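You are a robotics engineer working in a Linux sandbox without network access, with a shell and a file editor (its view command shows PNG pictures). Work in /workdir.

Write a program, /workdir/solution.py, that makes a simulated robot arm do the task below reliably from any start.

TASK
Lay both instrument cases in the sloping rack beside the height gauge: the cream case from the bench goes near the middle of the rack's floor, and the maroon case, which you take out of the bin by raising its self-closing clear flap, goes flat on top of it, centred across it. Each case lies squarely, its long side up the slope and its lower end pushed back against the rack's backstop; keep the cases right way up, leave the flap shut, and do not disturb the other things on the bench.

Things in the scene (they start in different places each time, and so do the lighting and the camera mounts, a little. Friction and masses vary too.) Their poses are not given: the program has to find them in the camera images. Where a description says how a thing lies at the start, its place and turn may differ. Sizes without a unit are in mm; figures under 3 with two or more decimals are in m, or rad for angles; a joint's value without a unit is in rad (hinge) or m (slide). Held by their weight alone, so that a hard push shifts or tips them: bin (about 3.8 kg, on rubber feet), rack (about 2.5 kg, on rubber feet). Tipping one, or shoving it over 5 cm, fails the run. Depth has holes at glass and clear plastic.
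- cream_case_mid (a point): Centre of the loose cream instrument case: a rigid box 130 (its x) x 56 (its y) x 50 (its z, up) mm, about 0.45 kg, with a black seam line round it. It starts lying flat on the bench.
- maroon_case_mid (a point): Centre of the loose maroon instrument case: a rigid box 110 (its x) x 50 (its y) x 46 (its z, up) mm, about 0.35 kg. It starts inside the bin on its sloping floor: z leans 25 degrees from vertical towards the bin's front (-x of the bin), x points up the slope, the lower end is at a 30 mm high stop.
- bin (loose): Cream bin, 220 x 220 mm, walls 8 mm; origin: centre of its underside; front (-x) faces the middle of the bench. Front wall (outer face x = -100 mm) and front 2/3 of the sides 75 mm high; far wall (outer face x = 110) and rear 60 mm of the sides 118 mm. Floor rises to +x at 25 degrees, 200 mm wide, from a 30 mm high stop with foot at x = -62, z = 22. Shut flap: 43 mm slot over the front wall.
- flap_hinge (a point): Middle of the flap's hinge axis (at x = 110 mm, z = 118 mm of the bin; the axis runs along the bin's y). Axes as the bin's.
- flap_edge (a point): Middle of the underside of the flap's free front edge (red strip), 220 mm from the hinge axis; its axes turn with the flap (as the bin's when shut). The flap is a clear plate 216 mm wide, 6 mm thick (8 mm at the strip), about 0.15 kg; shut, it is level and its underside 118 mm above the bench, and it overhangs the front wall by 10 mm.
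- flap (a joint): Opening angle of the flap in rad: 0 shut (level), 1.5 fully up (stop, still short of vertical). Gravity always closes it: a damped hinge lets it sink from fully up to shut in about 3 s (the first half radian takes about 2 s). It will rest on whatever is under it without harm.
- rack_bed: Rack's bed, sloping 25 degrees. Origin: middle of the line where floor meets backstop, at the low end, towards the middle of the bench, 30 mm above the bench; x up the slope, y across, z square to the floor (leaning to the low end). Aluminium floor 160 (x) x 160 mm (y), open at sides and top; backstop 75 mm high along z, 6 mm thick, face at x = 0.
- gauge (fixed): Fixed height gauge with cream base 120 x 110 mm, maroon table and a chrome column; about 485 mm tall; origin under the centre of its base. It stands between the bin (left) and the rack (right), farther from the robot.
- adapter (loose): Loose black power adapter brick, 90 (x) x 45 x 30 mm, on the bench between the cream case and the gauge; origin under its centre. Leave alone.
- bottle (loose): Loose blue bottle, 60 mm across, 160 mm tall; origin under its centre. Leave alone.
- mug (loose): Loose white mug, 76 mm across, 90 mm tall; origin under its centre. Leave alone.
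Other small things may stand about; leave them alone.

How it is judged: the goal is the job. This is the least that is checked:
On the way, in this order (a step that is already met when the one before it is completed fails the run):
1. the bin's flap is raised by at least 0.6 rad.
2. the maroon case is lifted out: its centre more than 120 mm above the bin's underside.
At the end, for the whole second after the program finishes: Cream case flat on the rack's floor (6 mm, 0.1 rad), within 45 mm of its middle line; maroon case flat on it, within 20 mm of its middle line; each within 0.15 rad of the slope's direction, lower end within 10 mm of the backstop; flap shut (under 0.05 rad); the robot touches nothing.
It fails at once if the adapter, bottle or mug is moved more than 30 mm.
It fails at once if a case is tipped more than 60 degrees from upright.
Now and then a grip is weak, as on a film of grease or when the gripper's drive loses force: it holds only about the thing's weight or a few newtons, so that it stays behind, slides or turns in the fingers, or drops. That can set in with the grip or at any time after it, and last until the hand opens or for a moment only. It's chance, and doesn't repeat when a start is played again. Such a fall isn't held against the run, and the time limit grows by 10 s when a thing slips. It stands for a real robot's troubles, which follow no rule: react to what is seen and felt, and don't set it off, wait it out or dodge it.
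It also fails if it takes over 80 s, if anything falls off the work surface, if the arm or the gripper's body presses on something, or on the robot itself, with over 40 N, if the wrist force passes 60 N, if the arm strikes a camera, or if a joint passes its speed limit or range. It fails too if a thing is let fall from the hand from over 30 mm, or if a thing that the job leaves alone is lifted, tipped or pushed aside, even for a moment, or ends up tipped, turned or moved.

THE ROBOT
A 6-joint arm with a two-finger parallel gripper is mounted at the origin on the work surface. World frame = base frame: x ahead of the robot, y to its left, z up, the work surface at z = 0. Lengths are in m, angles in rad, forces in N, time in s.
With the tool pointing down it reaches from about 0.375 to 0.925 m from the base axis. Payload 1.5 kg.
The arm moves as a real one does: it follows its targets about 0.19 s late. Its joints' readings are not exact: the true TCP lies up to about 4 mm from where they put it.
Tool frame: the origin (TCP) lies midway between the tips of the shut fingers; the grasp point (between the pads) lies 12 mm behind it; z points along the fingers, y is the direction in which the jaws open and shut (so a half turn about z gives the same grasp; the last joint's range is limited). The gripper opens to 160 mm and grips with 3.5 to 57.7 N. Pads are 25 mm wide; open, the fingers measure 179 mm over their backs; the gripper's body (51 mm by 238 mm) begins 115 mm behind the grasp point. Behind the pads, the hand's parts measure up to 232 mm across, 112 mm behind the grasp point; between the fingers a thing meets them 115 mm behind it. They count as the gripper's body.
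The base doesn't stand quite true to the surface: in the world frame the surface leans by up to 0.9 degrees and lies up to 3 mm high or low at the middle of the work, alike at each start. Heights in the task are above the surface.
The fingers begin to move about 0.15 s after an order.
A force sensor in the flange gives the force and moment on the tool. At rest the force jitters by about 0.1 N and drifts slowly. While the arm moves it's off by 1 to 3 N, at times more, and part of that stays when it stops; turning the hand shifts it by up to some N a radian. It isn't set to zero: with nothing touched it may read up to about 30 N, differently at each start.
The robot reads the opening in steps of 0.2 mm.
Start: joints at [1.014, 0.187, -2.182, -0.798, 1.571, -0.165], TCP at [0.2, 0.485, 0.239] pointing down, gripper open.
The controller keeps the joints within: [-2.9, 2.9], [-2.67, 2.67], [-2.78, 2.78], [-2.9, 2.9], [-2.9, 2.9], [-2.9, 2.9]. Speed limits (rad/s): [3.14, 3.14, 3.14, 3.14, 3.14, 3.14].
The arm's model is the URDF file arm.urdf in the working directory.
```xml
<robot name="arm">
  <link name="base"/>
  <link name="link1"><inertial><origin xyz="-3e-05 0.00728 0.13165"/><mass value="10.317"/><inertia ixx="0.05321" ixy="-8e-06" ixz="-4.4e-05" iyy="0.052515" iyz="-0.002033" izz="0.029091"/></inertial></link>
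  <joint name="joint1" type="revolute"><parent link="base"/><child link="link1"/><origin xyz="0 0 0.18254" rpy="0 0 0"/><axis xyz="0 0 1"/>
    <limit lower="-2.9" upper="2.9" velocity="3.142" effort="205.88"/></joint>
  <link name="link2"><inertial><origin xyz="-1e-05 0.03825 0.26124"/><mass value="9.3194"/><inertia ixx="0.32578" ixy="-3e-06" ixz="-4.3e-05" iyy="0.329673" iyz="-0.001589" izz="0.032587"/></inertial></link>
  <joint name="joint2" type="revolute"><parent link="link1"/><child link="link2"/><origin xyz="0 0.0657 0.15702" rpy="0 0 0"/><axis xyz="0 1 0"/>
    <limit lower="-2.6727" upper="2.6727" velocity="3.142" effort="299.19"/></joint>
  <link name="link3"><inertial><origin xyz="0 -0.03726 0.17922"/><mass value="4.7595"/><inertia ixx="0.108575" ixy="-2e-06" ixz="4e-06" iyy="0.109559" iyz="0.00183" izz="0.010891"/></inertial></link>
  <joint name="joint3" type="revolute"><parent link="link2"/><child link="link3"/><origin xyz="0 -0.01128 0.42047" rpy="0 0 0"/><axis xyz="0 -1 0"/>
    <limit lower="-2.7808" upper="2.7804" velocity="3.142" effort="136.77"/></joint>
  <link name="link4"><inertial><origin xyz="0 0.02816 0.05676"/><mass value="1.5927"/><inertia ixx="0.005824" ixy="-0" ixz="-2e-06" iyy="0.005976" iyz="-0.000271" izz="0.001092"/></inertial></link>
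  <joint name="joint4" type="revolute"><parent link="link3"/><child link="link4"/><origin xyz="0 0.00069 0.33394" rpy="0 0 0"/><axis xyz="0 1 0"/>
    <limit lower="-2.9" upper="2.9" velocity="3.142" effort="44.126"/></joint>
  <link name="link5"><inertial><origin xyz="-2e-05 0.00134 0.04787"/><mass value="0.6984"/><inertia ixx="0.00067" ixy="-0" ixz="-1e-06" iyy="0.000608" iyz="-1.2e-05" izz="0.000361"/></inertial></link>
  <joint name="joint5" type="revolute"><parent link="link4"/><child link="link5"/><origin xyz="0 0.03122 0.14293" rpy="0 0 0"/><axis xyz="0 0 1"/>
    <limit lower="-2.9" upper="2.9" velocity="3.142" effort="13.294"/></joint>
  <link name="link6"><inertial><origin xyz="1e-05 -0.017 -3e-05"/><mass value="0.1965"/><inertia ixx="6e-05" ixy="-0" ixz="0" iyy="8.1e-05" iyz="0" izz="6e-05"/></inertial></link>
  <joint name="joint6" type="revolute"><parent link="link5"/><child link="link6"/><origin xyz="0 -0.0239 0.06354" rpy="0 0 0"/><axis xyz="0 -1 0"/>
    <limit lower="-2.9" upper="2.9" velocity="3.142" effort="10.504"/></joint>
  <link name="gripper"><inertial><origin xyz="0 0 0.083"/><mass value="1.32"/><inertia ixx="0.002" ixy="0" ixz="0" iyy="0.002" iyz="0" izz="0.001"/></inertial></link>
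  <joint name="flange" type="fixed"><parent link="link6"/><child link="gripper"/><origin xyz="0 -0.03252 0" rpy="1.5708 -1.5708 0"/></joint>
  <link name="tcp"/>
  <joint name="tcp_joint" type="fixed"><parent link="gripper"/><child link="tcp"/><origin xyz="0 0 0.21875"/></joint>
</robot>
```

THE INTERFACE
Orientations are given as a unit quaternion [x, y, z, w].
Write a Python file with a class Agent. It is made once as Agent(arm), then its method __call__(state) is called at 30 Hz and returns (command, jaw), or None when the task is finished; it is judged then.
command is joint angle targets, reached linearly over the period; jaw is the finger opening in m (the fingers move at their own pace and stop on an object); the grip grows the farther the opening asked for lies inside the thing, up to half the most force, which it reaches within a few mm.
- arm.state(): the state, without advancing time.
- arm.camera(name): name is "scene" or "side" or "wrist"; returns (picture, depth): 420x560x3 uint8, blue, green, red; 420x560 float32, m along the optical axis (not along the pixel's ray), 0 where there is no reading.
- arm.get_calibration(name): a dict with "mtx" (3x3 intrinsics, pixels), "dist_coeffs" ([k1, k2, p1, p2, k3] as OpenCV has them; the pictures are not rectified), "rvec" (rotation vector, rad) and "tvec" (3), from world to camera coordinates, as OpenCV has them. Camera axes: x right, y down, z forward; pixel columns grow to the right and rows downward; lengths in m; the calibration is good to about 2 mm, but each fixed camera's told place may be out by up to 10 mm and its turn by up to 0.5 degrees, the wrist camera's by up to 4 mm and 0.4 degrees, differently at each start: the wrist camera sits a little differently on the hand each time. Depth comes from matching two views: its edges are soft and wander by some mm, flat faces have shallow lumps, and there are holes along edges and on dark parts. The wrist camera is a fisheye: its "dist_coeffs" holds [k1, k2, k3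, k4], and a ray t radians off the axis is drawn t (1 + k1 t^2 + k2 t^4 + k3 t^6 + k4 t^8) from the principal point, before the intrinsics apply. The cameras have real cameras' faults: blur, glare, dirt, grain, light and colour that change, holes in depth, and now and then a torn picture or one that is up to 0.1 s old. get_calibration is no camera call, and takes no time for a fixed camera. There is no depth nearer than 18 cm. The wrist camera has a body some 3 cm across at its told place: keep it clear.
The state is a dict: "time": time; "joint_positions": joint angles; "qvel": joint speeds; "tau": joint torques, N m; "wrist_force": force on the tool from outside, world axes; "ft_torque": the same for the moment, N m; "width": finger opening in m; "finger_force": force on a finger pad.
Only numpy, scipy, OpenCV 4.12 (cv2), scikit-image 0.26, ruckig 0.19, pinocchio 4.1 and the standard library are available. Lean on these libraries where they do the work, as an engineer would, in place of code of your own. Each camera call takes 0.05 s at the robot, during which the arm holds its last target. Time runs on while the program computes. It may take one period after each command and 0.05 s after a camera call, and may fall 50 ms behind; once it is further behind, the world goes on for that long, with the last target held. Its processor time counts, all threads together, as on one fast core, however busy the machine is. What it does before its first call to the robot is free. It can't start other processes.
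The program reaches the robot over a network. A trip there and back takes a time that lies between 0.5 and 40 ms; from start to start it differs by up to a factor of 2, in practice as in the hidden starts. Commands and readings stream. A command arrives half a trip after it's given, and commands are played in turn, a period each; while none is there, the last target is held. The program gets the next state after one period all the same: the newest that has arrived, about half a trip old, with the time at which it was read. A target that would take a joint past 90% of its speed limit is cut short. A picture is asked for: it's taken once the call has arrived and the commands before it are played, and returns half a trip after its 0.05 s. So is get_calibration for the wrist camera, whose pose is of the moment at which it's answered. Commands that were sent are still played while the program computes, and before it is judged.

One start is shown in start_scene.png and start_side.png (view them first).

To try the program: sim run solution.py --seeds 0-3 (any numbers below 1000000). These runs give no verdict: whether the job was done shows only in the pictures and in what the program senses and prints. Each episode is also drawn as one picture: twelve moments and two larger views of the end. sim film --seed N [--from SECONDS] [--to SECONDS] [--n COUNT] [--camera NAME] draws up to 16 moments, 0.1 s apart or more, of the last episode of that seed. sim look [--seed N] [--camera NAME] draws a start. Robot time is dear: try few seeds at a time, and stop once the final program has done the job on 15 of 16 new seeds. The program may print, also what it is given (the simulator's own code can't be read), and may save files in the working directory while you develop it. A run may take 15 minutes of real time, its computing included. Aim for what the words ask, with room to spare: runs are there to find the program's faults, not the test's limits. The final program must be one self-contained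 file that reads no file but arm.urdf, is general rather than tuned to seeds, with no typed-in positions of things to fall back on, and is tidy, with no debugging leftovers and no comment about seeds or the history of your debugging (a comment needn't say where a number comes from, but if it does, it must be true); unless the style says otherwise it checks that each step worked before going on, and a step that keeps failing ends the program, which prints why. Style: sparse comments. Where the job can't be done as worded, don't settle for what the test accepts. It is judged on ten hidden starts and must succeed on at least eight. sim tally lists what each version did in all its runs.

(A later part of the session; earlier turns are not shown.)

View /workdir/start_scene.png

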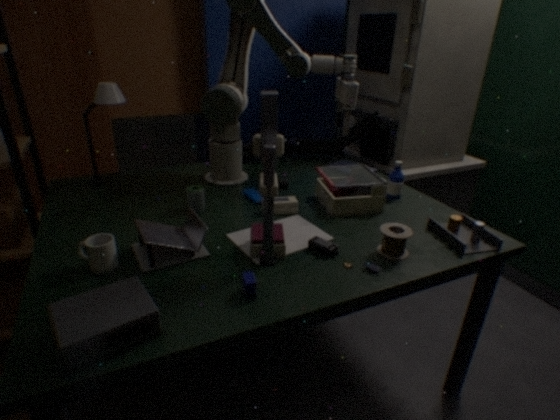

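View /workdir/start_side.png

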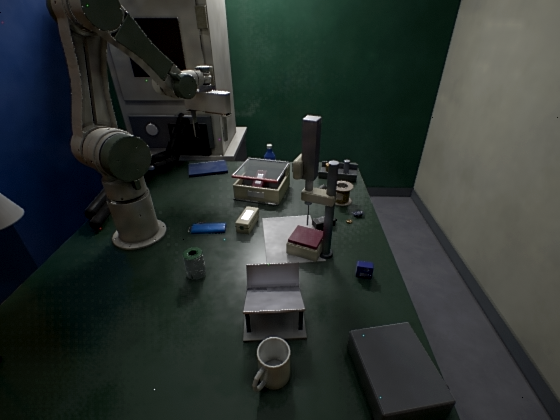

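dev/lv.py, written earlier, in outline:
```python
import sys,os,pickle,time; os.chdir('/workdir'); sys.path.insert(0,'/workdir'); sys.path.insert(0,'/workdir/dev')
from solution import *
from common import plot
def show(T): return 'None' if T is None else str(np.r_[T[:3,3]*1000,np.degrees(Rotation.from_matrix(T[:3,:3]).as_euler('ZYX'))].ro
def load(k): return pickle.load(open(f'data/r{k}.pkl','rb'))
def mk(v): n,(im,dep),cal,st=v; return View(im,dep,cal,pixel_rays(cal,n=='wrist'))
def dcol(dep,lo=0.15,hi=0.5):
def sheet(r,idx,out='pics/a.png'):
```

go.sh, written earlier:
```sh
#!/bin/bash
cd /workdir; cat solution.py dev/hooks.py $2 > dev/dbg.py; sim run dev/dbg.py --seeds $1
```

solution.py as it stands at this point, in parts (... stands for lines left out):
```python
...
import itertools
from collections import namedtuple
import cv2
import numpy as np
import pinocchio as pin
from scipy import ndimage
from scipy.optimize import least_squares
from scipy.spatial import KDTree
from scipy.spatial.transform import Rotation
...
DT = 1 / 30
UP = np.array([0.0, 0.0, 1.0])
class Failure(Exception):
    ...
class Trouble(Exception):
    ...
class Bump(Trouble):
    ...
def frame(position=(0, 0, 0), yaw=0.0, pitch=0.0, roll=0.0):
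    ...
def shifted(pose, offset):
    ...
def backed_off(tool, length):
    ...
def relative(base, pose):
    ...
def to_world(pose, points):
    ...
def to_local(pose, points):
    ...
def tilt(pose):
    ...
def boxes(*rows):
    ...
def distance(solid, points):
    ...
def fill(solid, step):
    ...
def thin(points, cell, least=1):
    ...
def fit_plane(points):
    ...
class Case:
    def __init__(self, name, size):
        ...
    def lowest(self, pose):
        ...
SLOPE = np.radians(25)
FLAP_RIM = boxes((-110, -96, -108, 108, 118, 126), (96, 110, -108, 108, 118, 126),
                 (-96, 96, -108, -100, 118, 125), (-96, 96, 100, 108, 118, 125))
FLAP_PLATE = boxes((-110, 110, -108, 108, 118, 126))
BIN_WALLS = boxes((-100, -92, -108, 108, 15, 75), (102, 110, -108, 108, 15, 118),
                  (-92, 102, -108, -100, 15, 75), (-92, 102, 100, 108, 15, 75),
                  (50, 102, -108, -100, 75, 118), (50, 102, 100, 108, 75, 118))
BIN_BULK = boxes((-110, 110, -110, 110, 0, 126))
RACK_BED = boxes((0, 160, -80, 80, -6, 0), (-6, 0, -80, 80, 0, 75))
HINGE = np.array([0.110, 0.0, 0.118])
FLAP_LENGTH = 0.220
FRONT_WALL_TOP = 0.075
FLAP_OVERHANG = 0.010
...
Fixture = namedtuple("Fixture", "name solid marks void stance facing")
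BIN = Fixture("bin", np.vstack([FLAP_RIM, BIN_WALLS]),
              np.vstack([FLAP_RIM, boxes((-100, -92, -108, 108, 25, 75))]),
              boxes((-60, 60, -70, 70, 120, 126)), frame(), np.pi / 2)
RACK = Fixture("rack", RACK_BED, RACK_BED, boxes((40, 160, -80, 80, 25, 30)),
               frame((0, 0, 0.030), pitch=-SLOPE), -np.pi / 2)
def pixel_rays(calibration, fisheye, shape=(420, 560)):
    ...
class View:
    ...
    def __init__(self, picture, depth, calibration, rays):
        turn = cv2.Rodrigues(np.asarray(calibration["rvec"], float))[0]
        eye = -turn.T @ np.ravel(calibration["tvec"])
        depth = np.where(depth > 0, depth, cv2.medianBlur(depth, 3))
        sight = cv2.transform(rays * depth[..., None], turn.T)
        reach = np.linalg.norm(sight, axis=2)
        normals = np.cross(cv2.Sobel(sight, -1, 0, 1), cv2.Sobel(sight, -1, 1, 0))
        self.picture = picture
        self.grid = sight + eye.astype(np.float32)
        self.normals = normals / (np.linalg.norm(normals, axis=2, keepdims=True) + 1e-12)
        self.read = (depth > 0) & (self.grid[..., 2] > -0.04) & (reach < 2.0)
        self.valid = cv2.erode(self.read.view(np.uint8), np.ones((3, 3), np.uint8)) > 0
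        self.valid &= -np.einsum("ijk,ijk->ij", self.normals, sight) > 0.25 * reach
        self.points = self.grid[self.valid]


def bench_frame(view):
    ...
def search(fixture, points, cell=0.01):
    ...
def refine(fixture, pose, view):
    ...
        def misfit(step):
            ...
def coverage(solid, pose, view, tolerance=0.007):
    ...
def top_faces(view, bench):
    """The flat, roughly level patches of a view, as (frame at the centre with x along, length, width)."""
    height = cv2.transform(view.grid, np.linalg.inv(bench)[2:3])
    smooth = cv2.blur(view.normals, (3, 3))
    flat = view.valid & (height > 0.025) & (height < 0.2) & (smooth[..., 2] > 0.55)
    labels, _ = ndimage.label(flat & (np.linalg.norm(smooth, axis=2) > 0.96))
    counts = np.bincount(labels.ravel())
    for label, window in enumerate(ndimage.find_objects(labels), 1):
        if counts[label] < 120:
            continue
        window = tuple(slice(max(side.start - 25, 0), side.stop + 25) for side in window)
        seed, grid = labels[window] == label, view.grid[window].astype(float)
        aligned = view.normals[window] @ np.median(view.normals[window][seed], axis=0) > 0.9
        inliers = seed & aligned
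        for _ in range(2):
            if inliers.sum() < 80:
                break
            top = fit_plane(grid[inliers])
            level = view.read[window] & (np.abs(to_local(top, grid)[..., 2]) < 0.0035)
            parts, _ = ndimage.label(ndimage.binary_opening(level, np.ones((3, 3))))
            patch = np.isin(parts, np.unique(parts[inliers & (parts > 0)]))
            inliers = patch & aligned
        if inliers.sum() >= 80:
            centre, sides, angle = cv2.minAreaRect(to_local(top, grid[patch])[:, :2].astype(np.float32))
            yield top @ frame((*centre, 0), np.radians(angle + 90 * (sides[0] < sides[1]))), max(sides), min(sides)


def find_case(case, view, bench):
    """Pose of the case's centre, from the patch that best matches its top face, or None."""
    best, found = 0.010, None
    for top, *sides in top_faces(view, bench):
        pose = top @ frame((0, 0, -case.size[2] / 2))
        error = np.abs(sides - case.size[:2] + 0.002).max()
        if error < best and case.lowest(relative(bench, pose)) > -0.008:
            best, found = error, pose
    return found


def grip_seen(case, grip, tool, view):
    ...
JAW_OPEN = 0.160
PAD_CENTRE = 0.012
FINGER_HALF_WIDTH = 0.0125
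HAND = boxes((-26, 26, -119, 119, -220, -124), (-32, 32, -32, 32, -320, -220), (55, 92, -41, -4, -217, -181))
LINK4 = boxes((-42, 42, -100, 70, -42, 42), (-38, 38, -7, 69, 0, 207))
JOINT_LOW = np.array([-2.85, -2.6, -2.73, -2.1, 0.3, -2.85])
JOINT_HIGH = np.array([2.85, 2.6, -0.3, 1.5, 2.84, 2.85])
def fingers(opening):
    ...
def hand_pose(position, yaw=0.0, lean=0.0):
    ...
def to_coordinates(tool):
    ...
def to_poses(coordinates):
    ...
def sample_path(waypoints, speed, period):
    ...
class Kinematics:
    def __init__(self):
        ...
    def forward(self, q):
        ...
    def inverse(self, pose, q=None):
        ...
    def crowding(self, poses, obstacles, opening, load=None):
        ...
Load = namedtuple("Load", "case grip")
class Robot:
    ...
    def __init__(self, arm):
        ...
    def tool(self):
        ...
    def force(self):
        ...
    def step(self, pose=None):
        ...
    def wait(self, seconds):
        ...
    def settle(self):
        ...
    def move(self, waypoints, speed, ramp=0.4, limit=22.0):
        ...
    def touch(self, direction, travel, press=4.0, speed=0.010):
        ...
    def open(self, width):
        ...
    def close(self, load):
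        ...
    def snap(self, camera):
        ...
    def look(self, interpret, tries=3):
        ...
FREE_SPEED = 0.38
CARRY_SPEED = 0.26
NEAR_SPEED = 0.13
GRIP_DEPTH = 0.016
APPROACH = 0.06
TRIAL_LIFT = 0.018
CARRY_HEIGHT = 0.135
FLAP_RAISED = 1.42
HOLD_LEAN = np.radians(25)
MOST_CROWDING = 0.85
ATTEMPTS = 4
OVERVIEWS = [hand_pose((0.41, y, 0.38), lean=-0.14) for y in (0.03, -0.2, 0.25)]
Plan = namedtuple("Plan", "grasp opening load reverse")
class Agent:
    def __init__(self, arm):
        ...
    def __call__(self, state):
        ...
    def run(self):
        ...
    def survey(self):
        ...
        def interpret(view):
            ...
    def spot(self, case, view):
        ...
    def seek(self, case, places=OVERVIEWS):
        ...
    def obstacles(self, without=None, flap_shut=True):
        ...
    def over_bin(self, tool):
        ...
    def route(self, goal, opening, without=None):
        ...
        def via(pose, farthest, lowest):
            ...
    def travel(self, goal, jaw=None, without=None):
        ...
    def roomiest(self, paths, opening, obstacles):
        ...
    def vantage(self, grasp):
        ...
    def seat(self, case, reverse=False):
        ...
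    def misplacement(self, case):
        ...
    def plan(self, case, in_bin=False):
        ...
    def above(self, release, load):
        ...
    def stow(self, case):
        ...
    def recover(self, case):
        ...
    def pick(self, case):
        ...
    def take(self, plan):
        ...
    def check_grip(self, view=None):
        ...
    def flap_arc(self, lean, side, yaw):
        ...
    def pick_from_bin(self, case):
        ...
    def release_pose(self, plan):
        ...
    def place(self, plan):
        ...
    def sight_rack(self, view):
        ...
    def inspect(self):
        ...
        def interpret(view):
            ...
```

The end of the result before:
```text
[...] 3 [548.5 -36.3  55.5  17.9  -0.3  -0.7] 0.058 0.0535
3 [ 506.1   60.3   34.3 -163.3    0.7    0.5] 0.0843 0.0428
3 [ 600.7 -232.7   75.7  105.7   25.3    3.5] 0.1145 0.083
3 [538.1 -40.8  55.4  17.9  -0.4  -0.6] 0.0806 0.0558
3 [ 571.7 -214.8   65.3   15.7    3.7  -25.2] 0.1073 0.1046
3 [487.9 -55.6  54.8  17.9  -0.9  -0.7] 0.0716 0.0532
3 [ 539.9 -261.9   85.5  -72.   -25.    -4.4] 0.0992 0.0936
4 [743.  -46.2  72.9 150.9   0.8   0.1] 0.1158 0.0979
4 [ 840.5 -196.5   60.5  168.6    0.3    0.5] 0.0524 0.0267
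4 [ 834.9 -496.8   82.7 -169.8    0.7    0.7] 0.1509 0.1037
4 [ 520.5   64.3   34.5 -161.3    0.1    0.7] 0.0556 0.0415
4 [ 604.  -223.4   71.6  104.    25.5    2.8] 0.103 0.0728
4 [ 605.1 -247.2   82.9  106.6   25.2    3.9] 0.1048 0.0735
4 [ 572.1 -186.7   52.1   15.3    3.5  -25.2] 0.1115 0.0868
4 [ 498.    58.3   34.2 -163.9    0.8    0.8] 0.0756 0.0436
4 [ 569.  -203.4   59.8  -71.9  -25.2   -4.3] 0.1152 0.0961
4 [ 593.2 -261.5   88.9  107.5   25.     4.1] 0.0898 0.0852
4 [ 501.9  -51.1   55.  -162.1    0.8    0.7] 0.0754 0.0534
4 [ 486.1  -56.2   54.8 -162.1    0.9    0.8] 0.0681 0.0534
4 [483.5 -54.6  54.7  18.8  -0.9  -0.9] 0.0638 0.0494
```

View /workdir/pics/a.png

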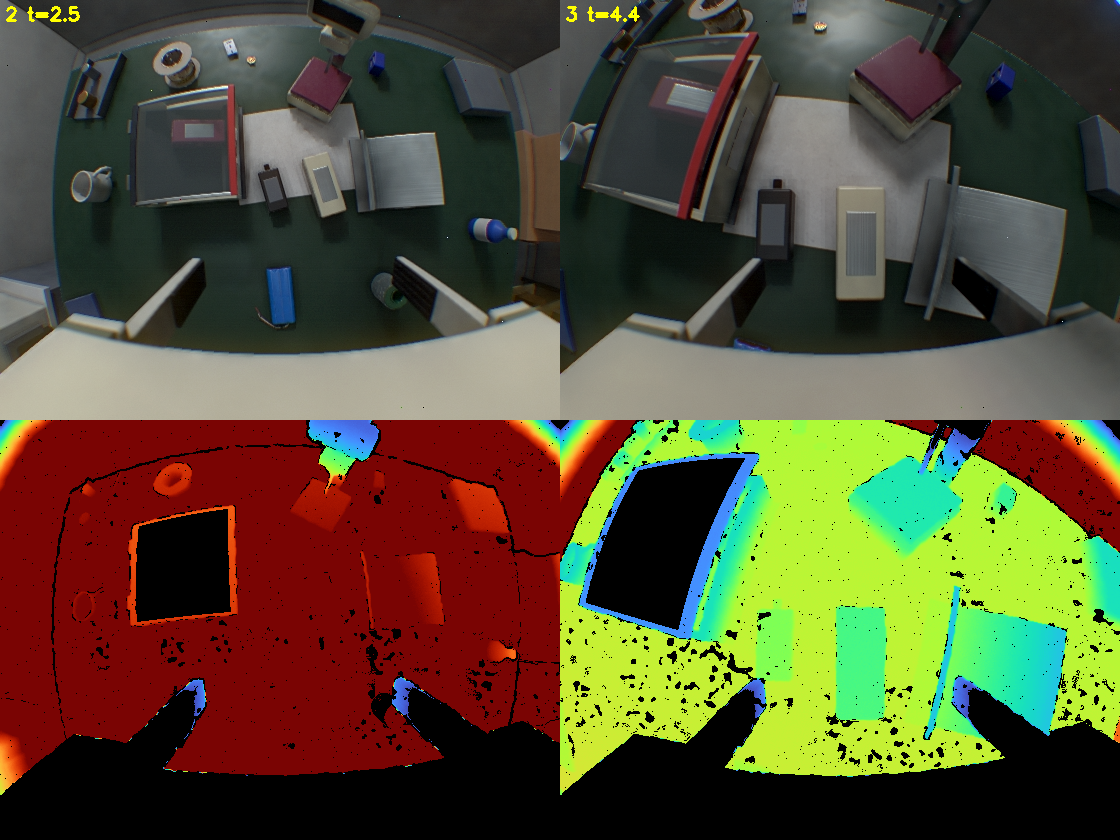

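```bash
cd /workdir; python3 - <<'E'
s=open('solution.py').read()
s=s.replace("""        depth = np.where(depth > 0, depth, cv2.medianBlur(depth, 3))
""","""        depth = np.where(depth > 0, depth, cv2.medianBlur(depth, 3))
        depth = np.where(depth > 0, cv2.bilateralFilter(depth, 7, 0.003, 2.0), 0)
""")
a=s.index("    labels, _ = ndimage.label(flat & (np");b=s.index("def find_case")
s=s[:a]+'''    labels, _ = ndimage.label(flat & (np.linalg.norm(smooth, axis=2) > 0.97))
    counts, windows = np.bincount(labels.ravel())[1:], ndimage.find_objects(labels)
    taken = np.zeros(labels.shape, bool)
    for index in np.argsort(-counts)[:np.sum(counts > 120)]:
        window = tuple(slice(max(side.start - 60, 0), side.stop + 60) for side in windows[index])
        seed, grid, normals = labels[window] == index + 1, view.grid[window], smooth[window]
        if taken[window][seed].mean() > 0.5:
            continue
        aligned = normals @ np.median(normals[seed], axis=0) > 0.9
        inliers = seed & aligned
        for _ in range(2):
            if inliers.sum() < 80:
                break
            top = fit_plane(grid[inliers])
            level = view.read[window] & (np.abs(cv2.transform(grid, np.linalg.inv(top)[2:3])) < 0.0035)
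            parts, _ = ndimage.label(cv2.morphologyEx(level.view(np.uint8), cv2.MORPH_OPEN, np.ones((3, 3), np.uint8)))
            patch = np.isin(parts, np.unique(parts[inliers & (parts > 0)]))
            inliers = patch & aligned
        if inliers.sum() >= 80:
            taken[window] |= patch
            centre, sides, angle = cv2.minAreaRect(to_local(top, grid[patch])[:, :2].astype(np.float32))
            yield top @ frame((*centre, 0), np.radians(angle + 90 * (sides[0] < sides[1]))), max(sides), min(sides)


'''+s[b:]
open('solution.py','w').write(s)
E
cd dev; python3 -c "
from lv import *
r=load(575845);b=r['model']['bench']
for i in (2,3,4):
  t=time.process_time();v=mk(r['views'][i])
  for top,l,w in top_faces(v,b): print(i,show(top),round(l,4),round(w,4))
  print(time.process_time()-t)
"; rm ../data/r*; ./go.sh 1-1; cat ../data/r*.txt
```

```text
2 [ 555.8 -225.5   70.3  -84.4  -25.4    0.8] 0.1574 0.1562
2 [ 846.6 -538.9   82.1  101.2    0.2   -0.6] 0.1968 0.1515
2 [744.4 -42.5  73.1 150.5   0.8  -0.3] 0.1147 0.0981
2 [ 515.6  -42.6   55.2 -162.3    0.8    0.5] 0.1274 0.053
2 [505.7  63.5  34.6  15.   -0.7  -0.2] 0.0861 0.0428
2 [ 827.8  300.2   87.9 -103.    -0.4    1.3] 0.0919 0.0914
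2 [ 596.9  137.3  131.6 -176.7    0.8   -3.5] 0.2114 0.0129
0.07920885000000011
3 [ 554.5 -229.1   71.   -83.8  -25.5    0.7] 0.1595 0.159
3 [ 515.9  -47.8   55.1 -162.1    0.6    0.7] 0.1293 0.0555
3 [745.8 -46.7  72.9 150.    0.8  -0. ] 0.1191 0.0999
3 [ 504.8   59.7   34.3 -165.     0.7    0.3] 0.0871 0.0434
3 [ 591.6  188.7  130.5 -176.     0.7    0.5] 0.2182 0.1254
3 [ 836.4 -493.5   82.7 -173.5    0.8    1. ] 0.1614 0.102
3 [805.2 300.3  86.4  82.6   0.1  -0.6] 0.0996 0.0499
3 [ 841.2 -196.2   60.3  169.5    0.6    0.4] 0.0513 0.0276
3 [ 691.5  -17.4   54.7 -119.3    0.1   45.5] 0.106 0.0174
0.06473836
4 [ 555.2 -229.2   71.1 -173.7    0.8   25.5] 0.1608 0.1595
4 [ 515.1  -47.5   55.1 -162.1    0.6    0.7] 0.1287 0.0547
4 [747.4 -48.3  73.  150.5   0.8   0. ] 0.1239 0.0986
4 [ 504.1   59.8   34.2 -163.7    0.6    0.6] 0.0883 0.0439
4 [ 593.   186.1  130.1 -175.3    0.7    0.9] 0.2207 0.1213
4 [ 835.6 -494.5   82.7 -172.7    0.8    1. ] 0.1566 0.1037
4 [806.  300.9  86.5  82.2   0.1  -0.3] 0.1027 0.0503
4 [ 841.1 -196.2   60.4  169.1    0.2    0.9] 0.0508 0.0263
4 [ 691.8  -16.9   54.9 -119.1   -0.4   37.5] 0.1054 0.015
0.05866339999999992
seed 1: ran (45.32 s, 0.88 s of it while the program computed)
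  peaks (forces smoothed over 0.04 s; joint_speed as a share of its limit): {'wrist_N': 18.16, 'joint_speed': 0.64}
  printed:
    27.4 The maroon case slid in the fingers; gripping it again.
    43.8 Both cases are in the rack and the flap is shut.
       cream case [ 72.2 -10.7  24.9  -0.3  -0.4  -0.2]
       maroon case [55.8  2.5 73.2 -0.7  0.1 -0. ]
       log 575845
seed 1 drawn, picture: /workdir/pics/film_32_1.png
1 run
  0.0 route cpu=0.00 [410.  30. 380.]
  0.0-  2.5 survey bin [594.  242.5   5.4  93.2   0.1  -0.8] rack [ 551.6 -155.6   37.1  -85.4  -25.3    1.2] cream [ 516.   -42.7   30.2 -162.3    0.8    0.5] n=2868
  2.5 plan cpu=0.02 [518.4 -41.9  27.5  17.8 -12.8 179.5] open 0.088 grip [ -1.9  -0.   -3.2 180.   12.  180. ] rev False
  2.5 roomiest cpu=0.00 [0]
  2.5 route cpu=0.01 [495. -48. 135.]
  4.4 spot cpu=0.03 cream case [515.5 -47.   30.1  17.6  -0.6  -0.7] in rack [-103.4  -26.3   41.8  101.5   -4.9   24.3] in bin [-284.8   94.    25.3  -75.5    0.1   -0.4]
  4.4 plan cpu=0.01 [518.  -46.3  27.4  17.8 -12.6 179.2] open 0.088 grip [ -1.9  -0.   -3.2  -0.  -12.  180. ] rev True
  4.4 route cpu=0.01 [505. -50.  86.]
  6.3-  6.8 close 0.0559 28.8
  7.5-  7.7 check_grip 0.0004 [ -1.9  -0.   -3.2  -0.  -12.  180. ]
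  2.5-  7.7 pick 
  7.7 route cpu=0.02 [518. -46. 158.] [ 556. -216.  188.] [ 556. -216.  188.]
 10.1 sight_rack cpu=0.03 [ 548.4 -163.3   37.6  -84.2  -25.9    0.8]
 10.1- 10.1 check_grip 0.0005 [ -1.9  -0.   -3.2  -0.  -12.  180. ]
 11.8- 13.5 touch True [ 552.2 -205.2   89.6]
 13.5- 14.8 touch True [ 552.5 -207.5   84.8]
 16.0 roomiest cpu=0.00 [0]
 16.0 route cpu=0.00 [ 548. -181.  192.]
 16.9 sight_rack cpu=0.02 [ 549.9 -163.2   38.3  -84.5  -25.8    1. ]
 16.9 spot cpu=0.02 cream case [ 550.  -210.3   89.   -84.8  -25.8    1.2] in rack [64.3 -4.1 25.3 -0.3  0.   0.1] in bin [-449.9   67.9   83.5 -177.5  -25.6    0.3]
  7.7- 16.9 place 
 16.9 roomiest cpu=0.00 [1]
 16.9 route cpu=0.01 [559. 101. 195.]
 19.7 roomiest cpu=0.00 [2]
 19.7 route cpu=0.01 [520. 101. 195.] [520.  97.  89.] [531.  97.  89.]
 24.0 spot cpu=0.02 maroon case [631.9 220.8  72.  -86.6  24.8   0.8] in rack [-322.2  121.8  191.3   -4.3   50.5   -2.2] in bin [-19.5 -32.1  65.9 179.7  25.2  -0.3]
 24.0 plan cpu=0.00 [ 631.8  222.9   67.5  -86.6   24.8 -179.2] open 0.082 grip [   0.   -0.   -5.    0.    0. -180.] rev False
 26.1- 26.6 close 0.0499 28.8
 27.2- 27.4 check_grip 0.0160 [   0.1   -0.    10.7    0.     0.3 -180. ]
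 27.4 >>> The maroon case slid in the fingers; gripping it again.
 27.4- 28.3 touch True [631.9 218.9  85.5]
 29.7- 30.2 close 0.0499 28.8
 30.8- 31.1 check_grip 0.0018 [   0.   -0.   -5.    0.    0. -180.]
 16.9- 32.2 pick_from_bin 
 32.2 route cpu=0.02 [520. 101. 175.] [ 520. -197.  181.] [ 548. -197.  181.]
 34.9 sight_rack cpu=0.02 [ 557.  -155.6   35.8  -84.3  -25.4    1.1]
 34.9- 34.9 check_grip 0.0017 [   0.   -0.   -5.    0.    0. -180.]
 36.2- 38.2 touch True [ 552.8 -169.9  124.7]
 38.2- 39.7 touch True [ 553.3 -173.   118. ]
 41.0 roomiest cpu=0.00 [2]
 41.0 route cpu=0.01 [ 520. -148.  190.] [ 516. -126.  217.] [ 516. -126.  217.]
 42.0 sight_rack cpu=0.02 [ 555.8 -154.8   35.7  -84.4  -25.4    1.2]
 42.0 spot cpu=0.02 maroon case [ 558.6 -173.6  125.9  -85.2  -25.3    1.5] in rack [55.8  2.5 73.2 -0.7  0.1 -0. ] in bin [-409.6   61.9  118.4 -177.9  -24.8    0.3]
 32.2- 42.0 place 
 42.0 route cpu=0.00 [410.  30. 380.]
 42.0- 43.8 inspect 
 43.8 >>> Both cases are in the rack and the flap is shut.
```

View /workdir/pics/film_32_1.png

```bash
cd /workdir/dev; python3 -c "
from lv import *
r=load(575845);print(len(r['views']));sheet(r,range(4,len(r['views'])));traces(r)
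"; cd ..; sim film --seed 1 --from 20.5 --to 34 --n 16 --camera side
```

View /workdir/pics/b.png

View /workdir/pics/a.png

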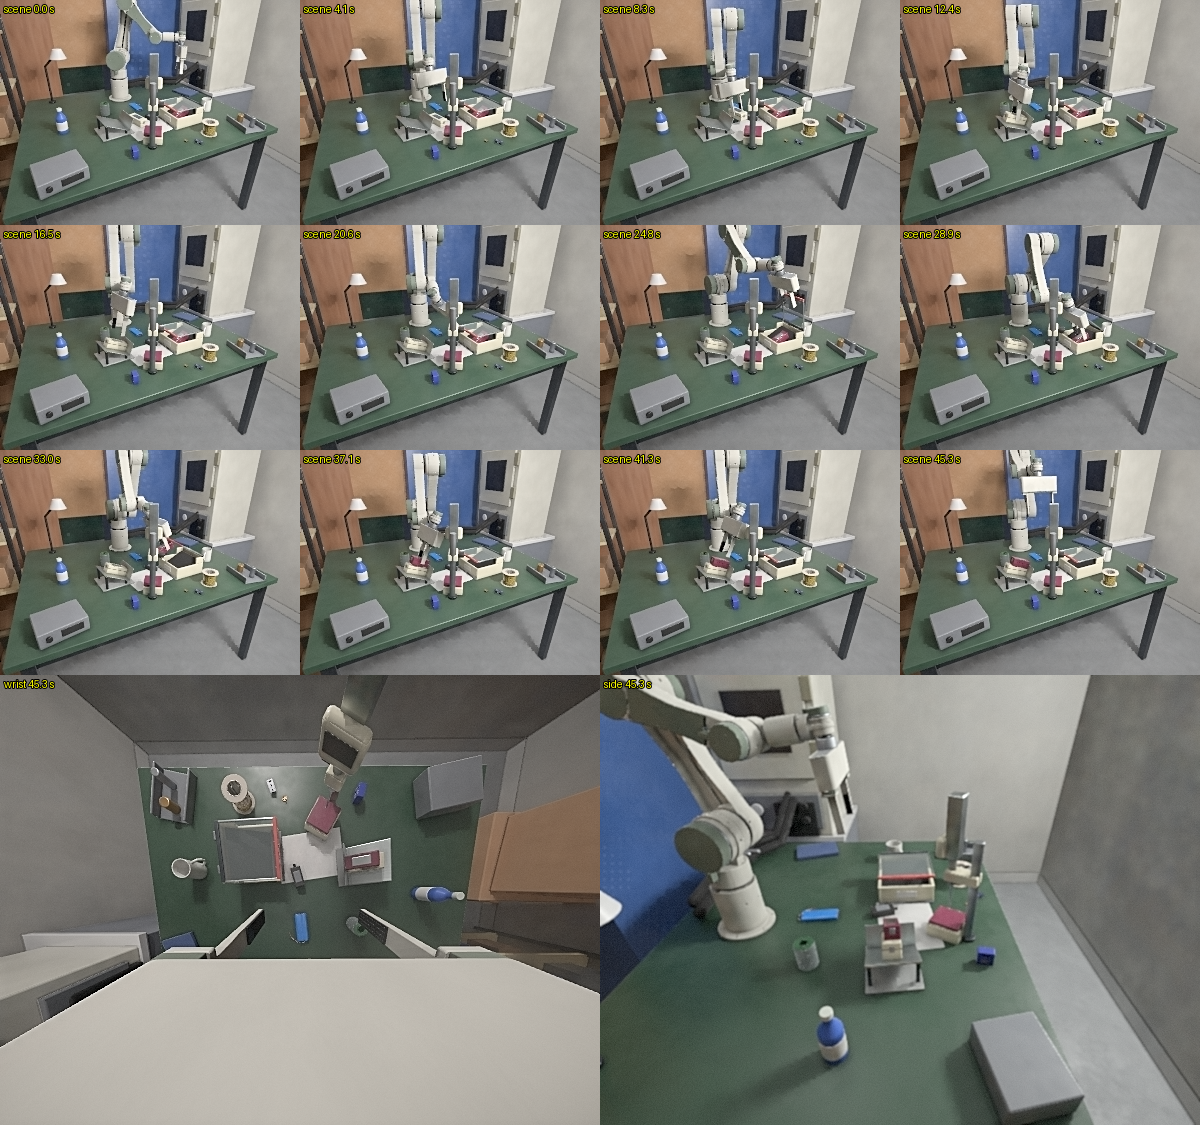

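```text
14
picture: /workdir/pics/part_1_1.png
```

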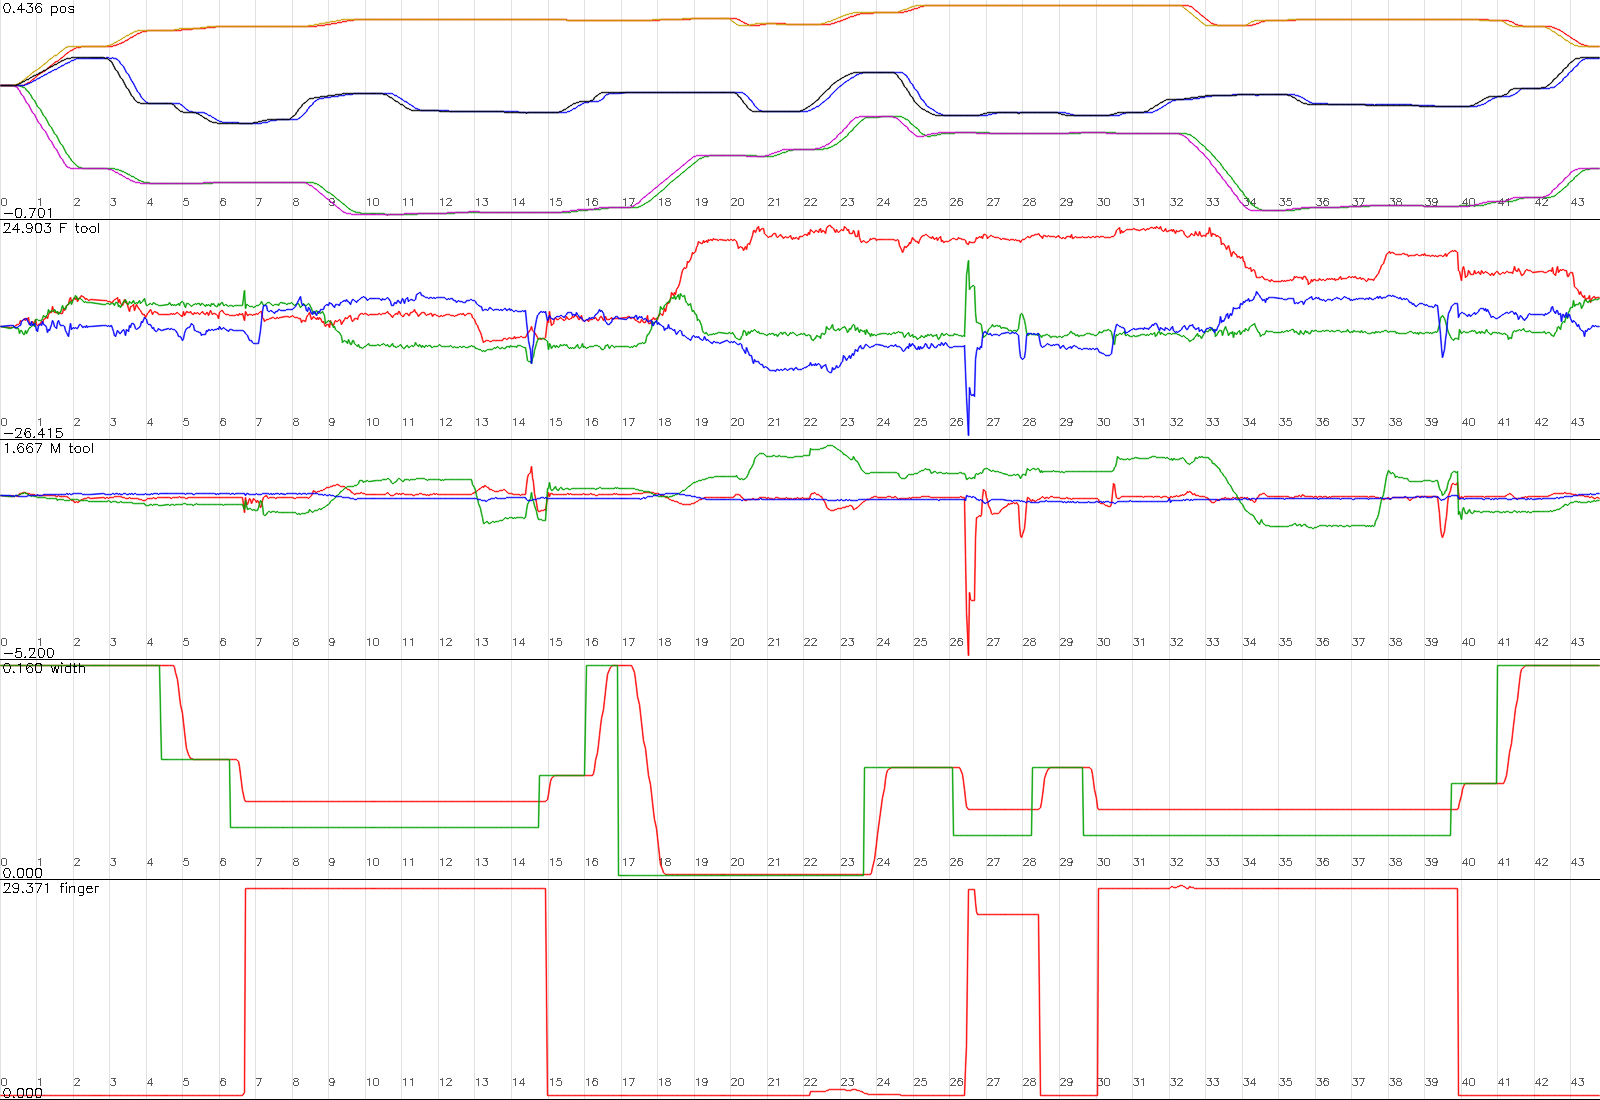

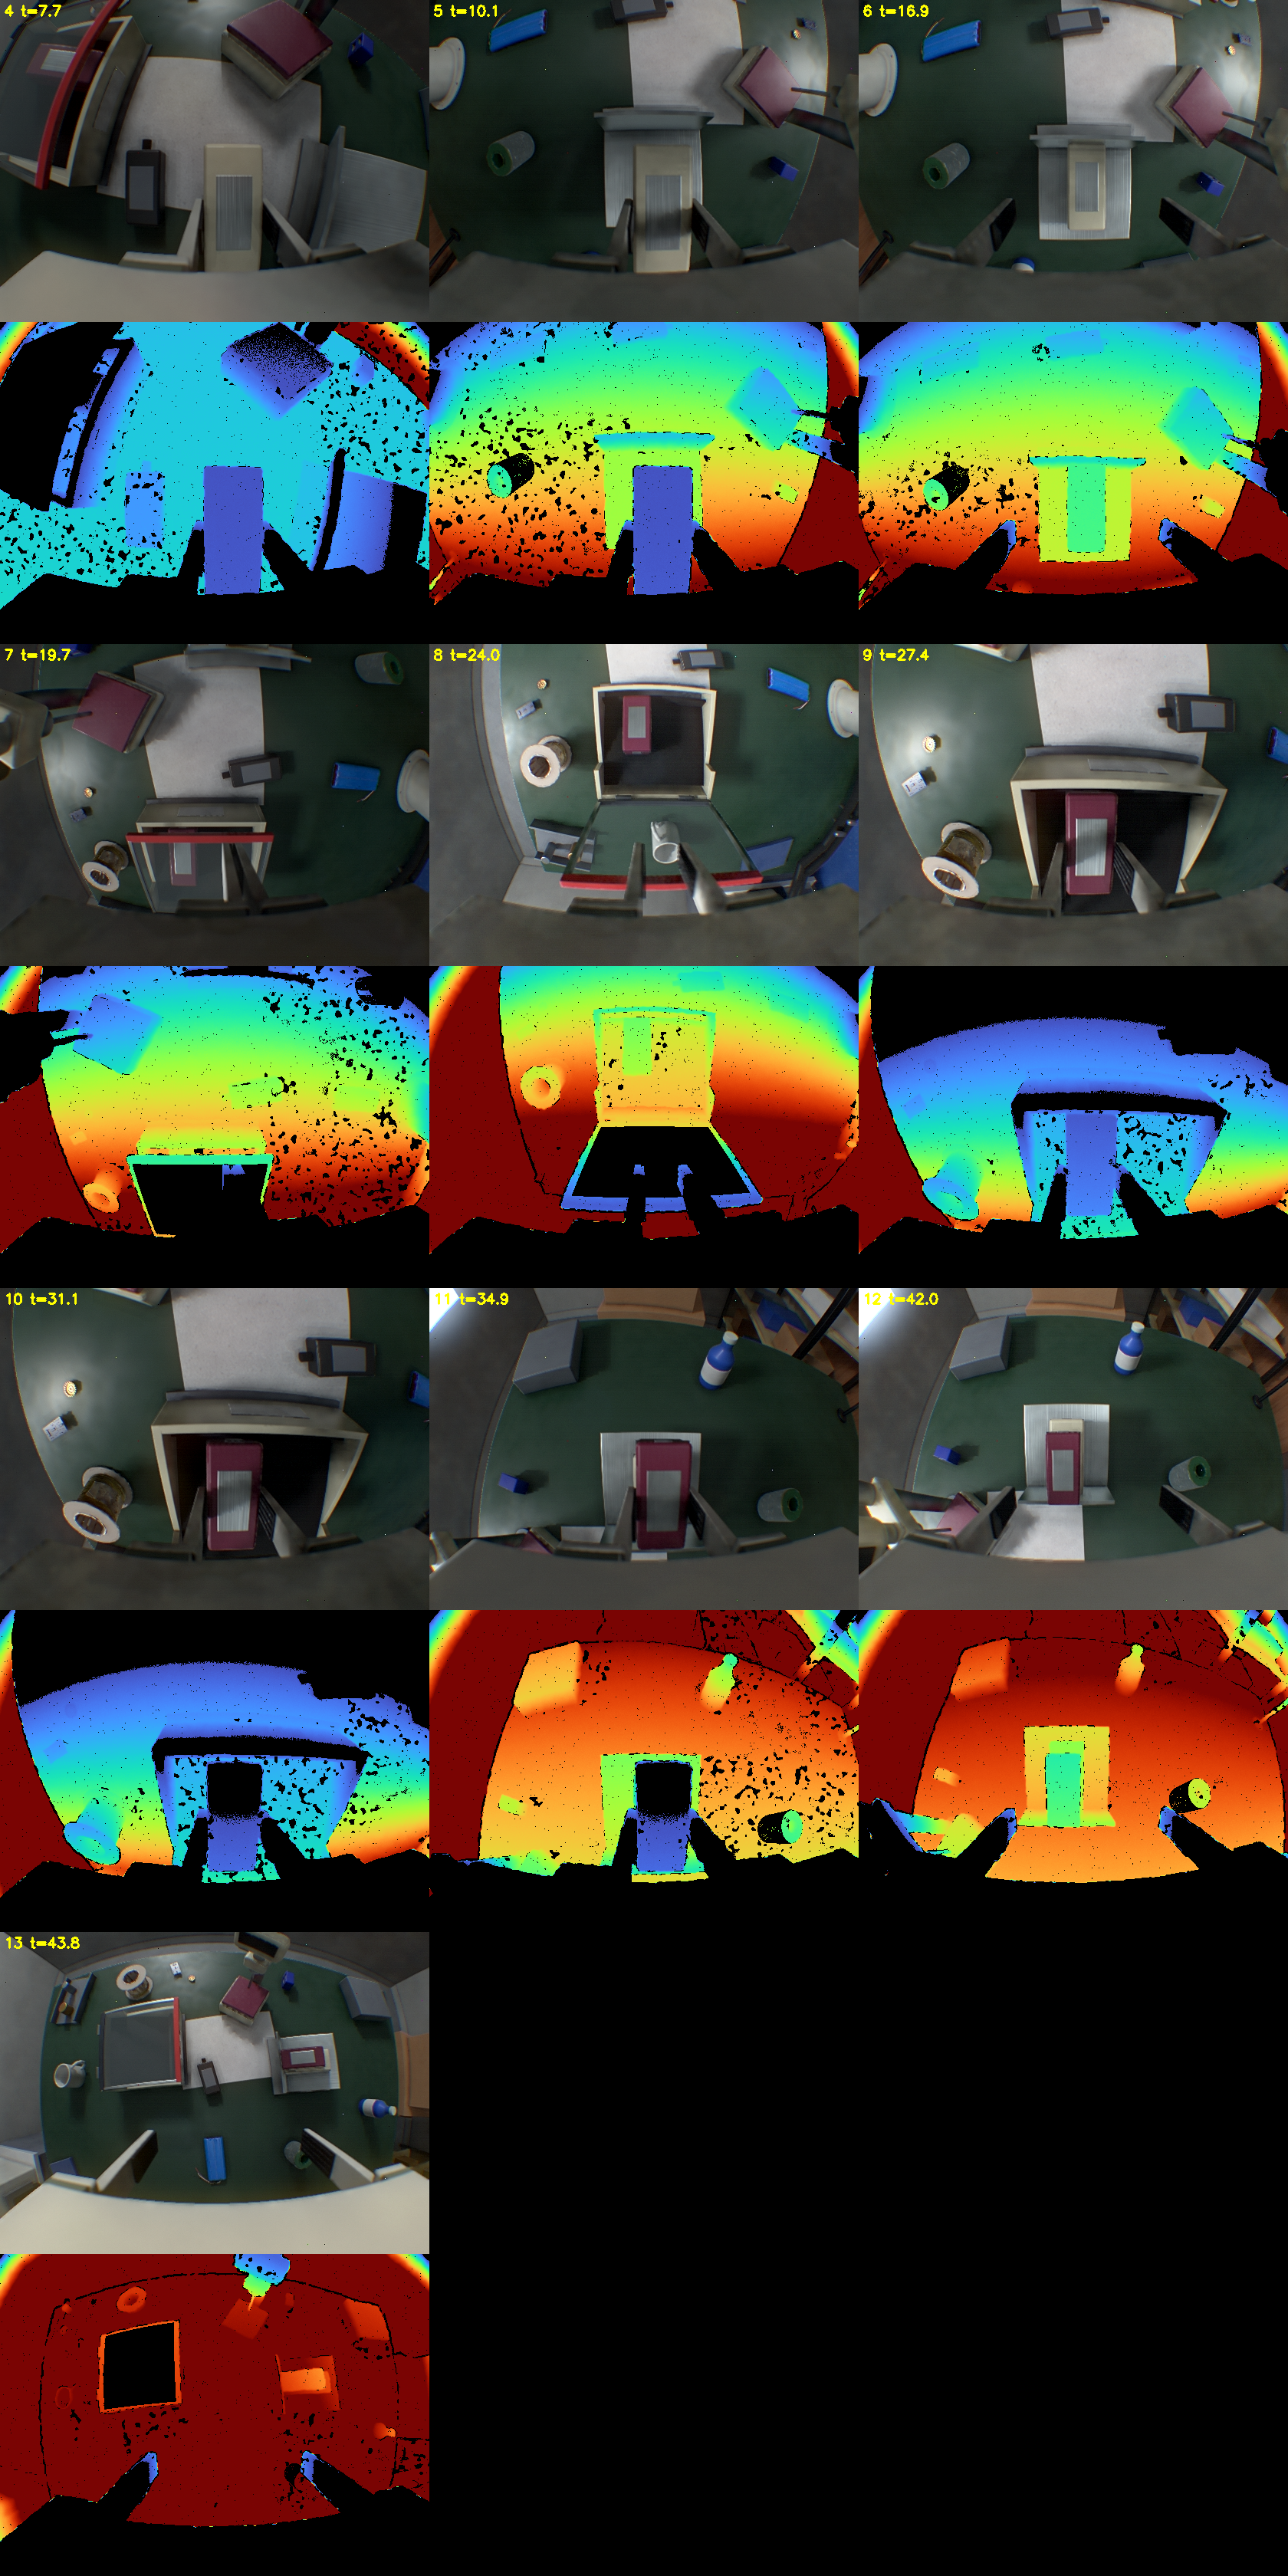

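View /workdir/pics/part_1_1.png

```bash
cd /workdir/dev; cat > t5.py <<'E'
from lv import *
r=load(575845);K=Kinematics()
L=[l[0] for l in r['log'] if l[0]['finger_force']<0.1]
R=np.array([K.forward(s['joint_positions'])[:3,:3] for s in L]);F=np.array([s['wrist_force'] for s in L])
A=np.concatenate([R,np.tile(np.eye(3),(len(R),1,1))],2).reshape(-1,6);x=np.linalg.lstsq(A,F.ravel())[0];print(x,np.abs(A@x-F.ravel()).max(),np.std(A@x-F.ravel()))
ims=[]
for i in (2,3,4,5,6,10,11,12):
    v=mk(r['views'][i]);st=r['views'][i][3];T=K.forward(st['joint_positions']);P=to_local(T,v.grid[v.read]);h=st['width']/2
    P=P[(abs(P[:,0])<0.08)&(abs(P[:,1])<0.11)&(P[:,2]<0.02)&(P[:,2]>-0.05)]
    im=np.zeros((380,460,3),np.uint8)
    for y in(-h,h):cv2.line(im,(int(230+y*2000),0),(int(230+y*2000),380),(0,0,200))
    for z in (120-25,120+25,330):cv2.line(im,(0,z),(460,z),(0,0,200))
    im[(120-P[:,0]*2000).astype(int).clip(0,379),(230+P[:,1]*2000).astype(int)]=255
    im[(330+P[:,2]*2000).astype(int).clip(0,379),(230+P[:,1]*2000).astype(int)]=(0,255,0);ims.append(im)
cv2.imwrite('pics/a.png',np.vstack([np.hstack(ims[:4]),np.hstack(ims[4:])]))
E
python3 t5.py
```

View /workdir/pics/a.png

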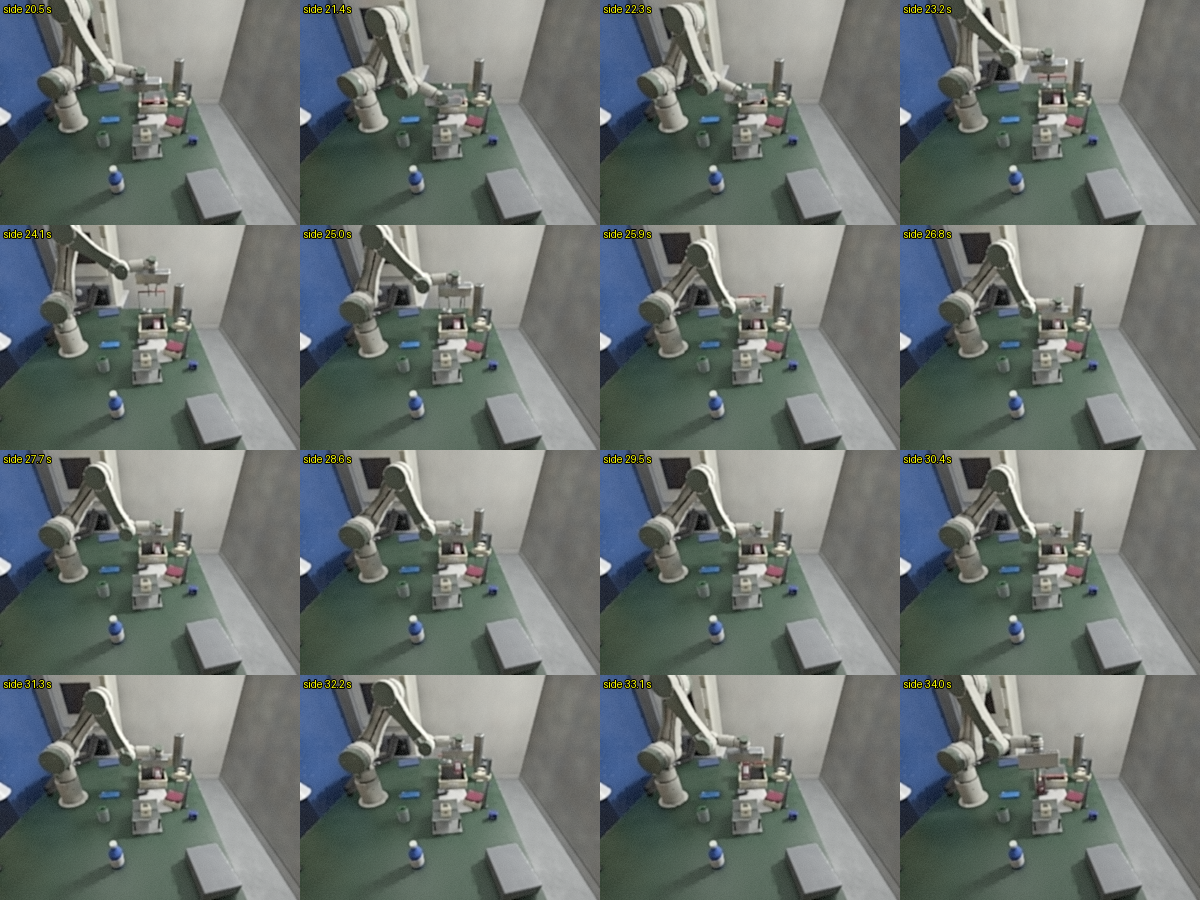

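```text
[-2.1893  3.5399 -3.4029 -0.6753 -9.4856 -9.5403] 3.0253538334686736 0.6421346732245692
```

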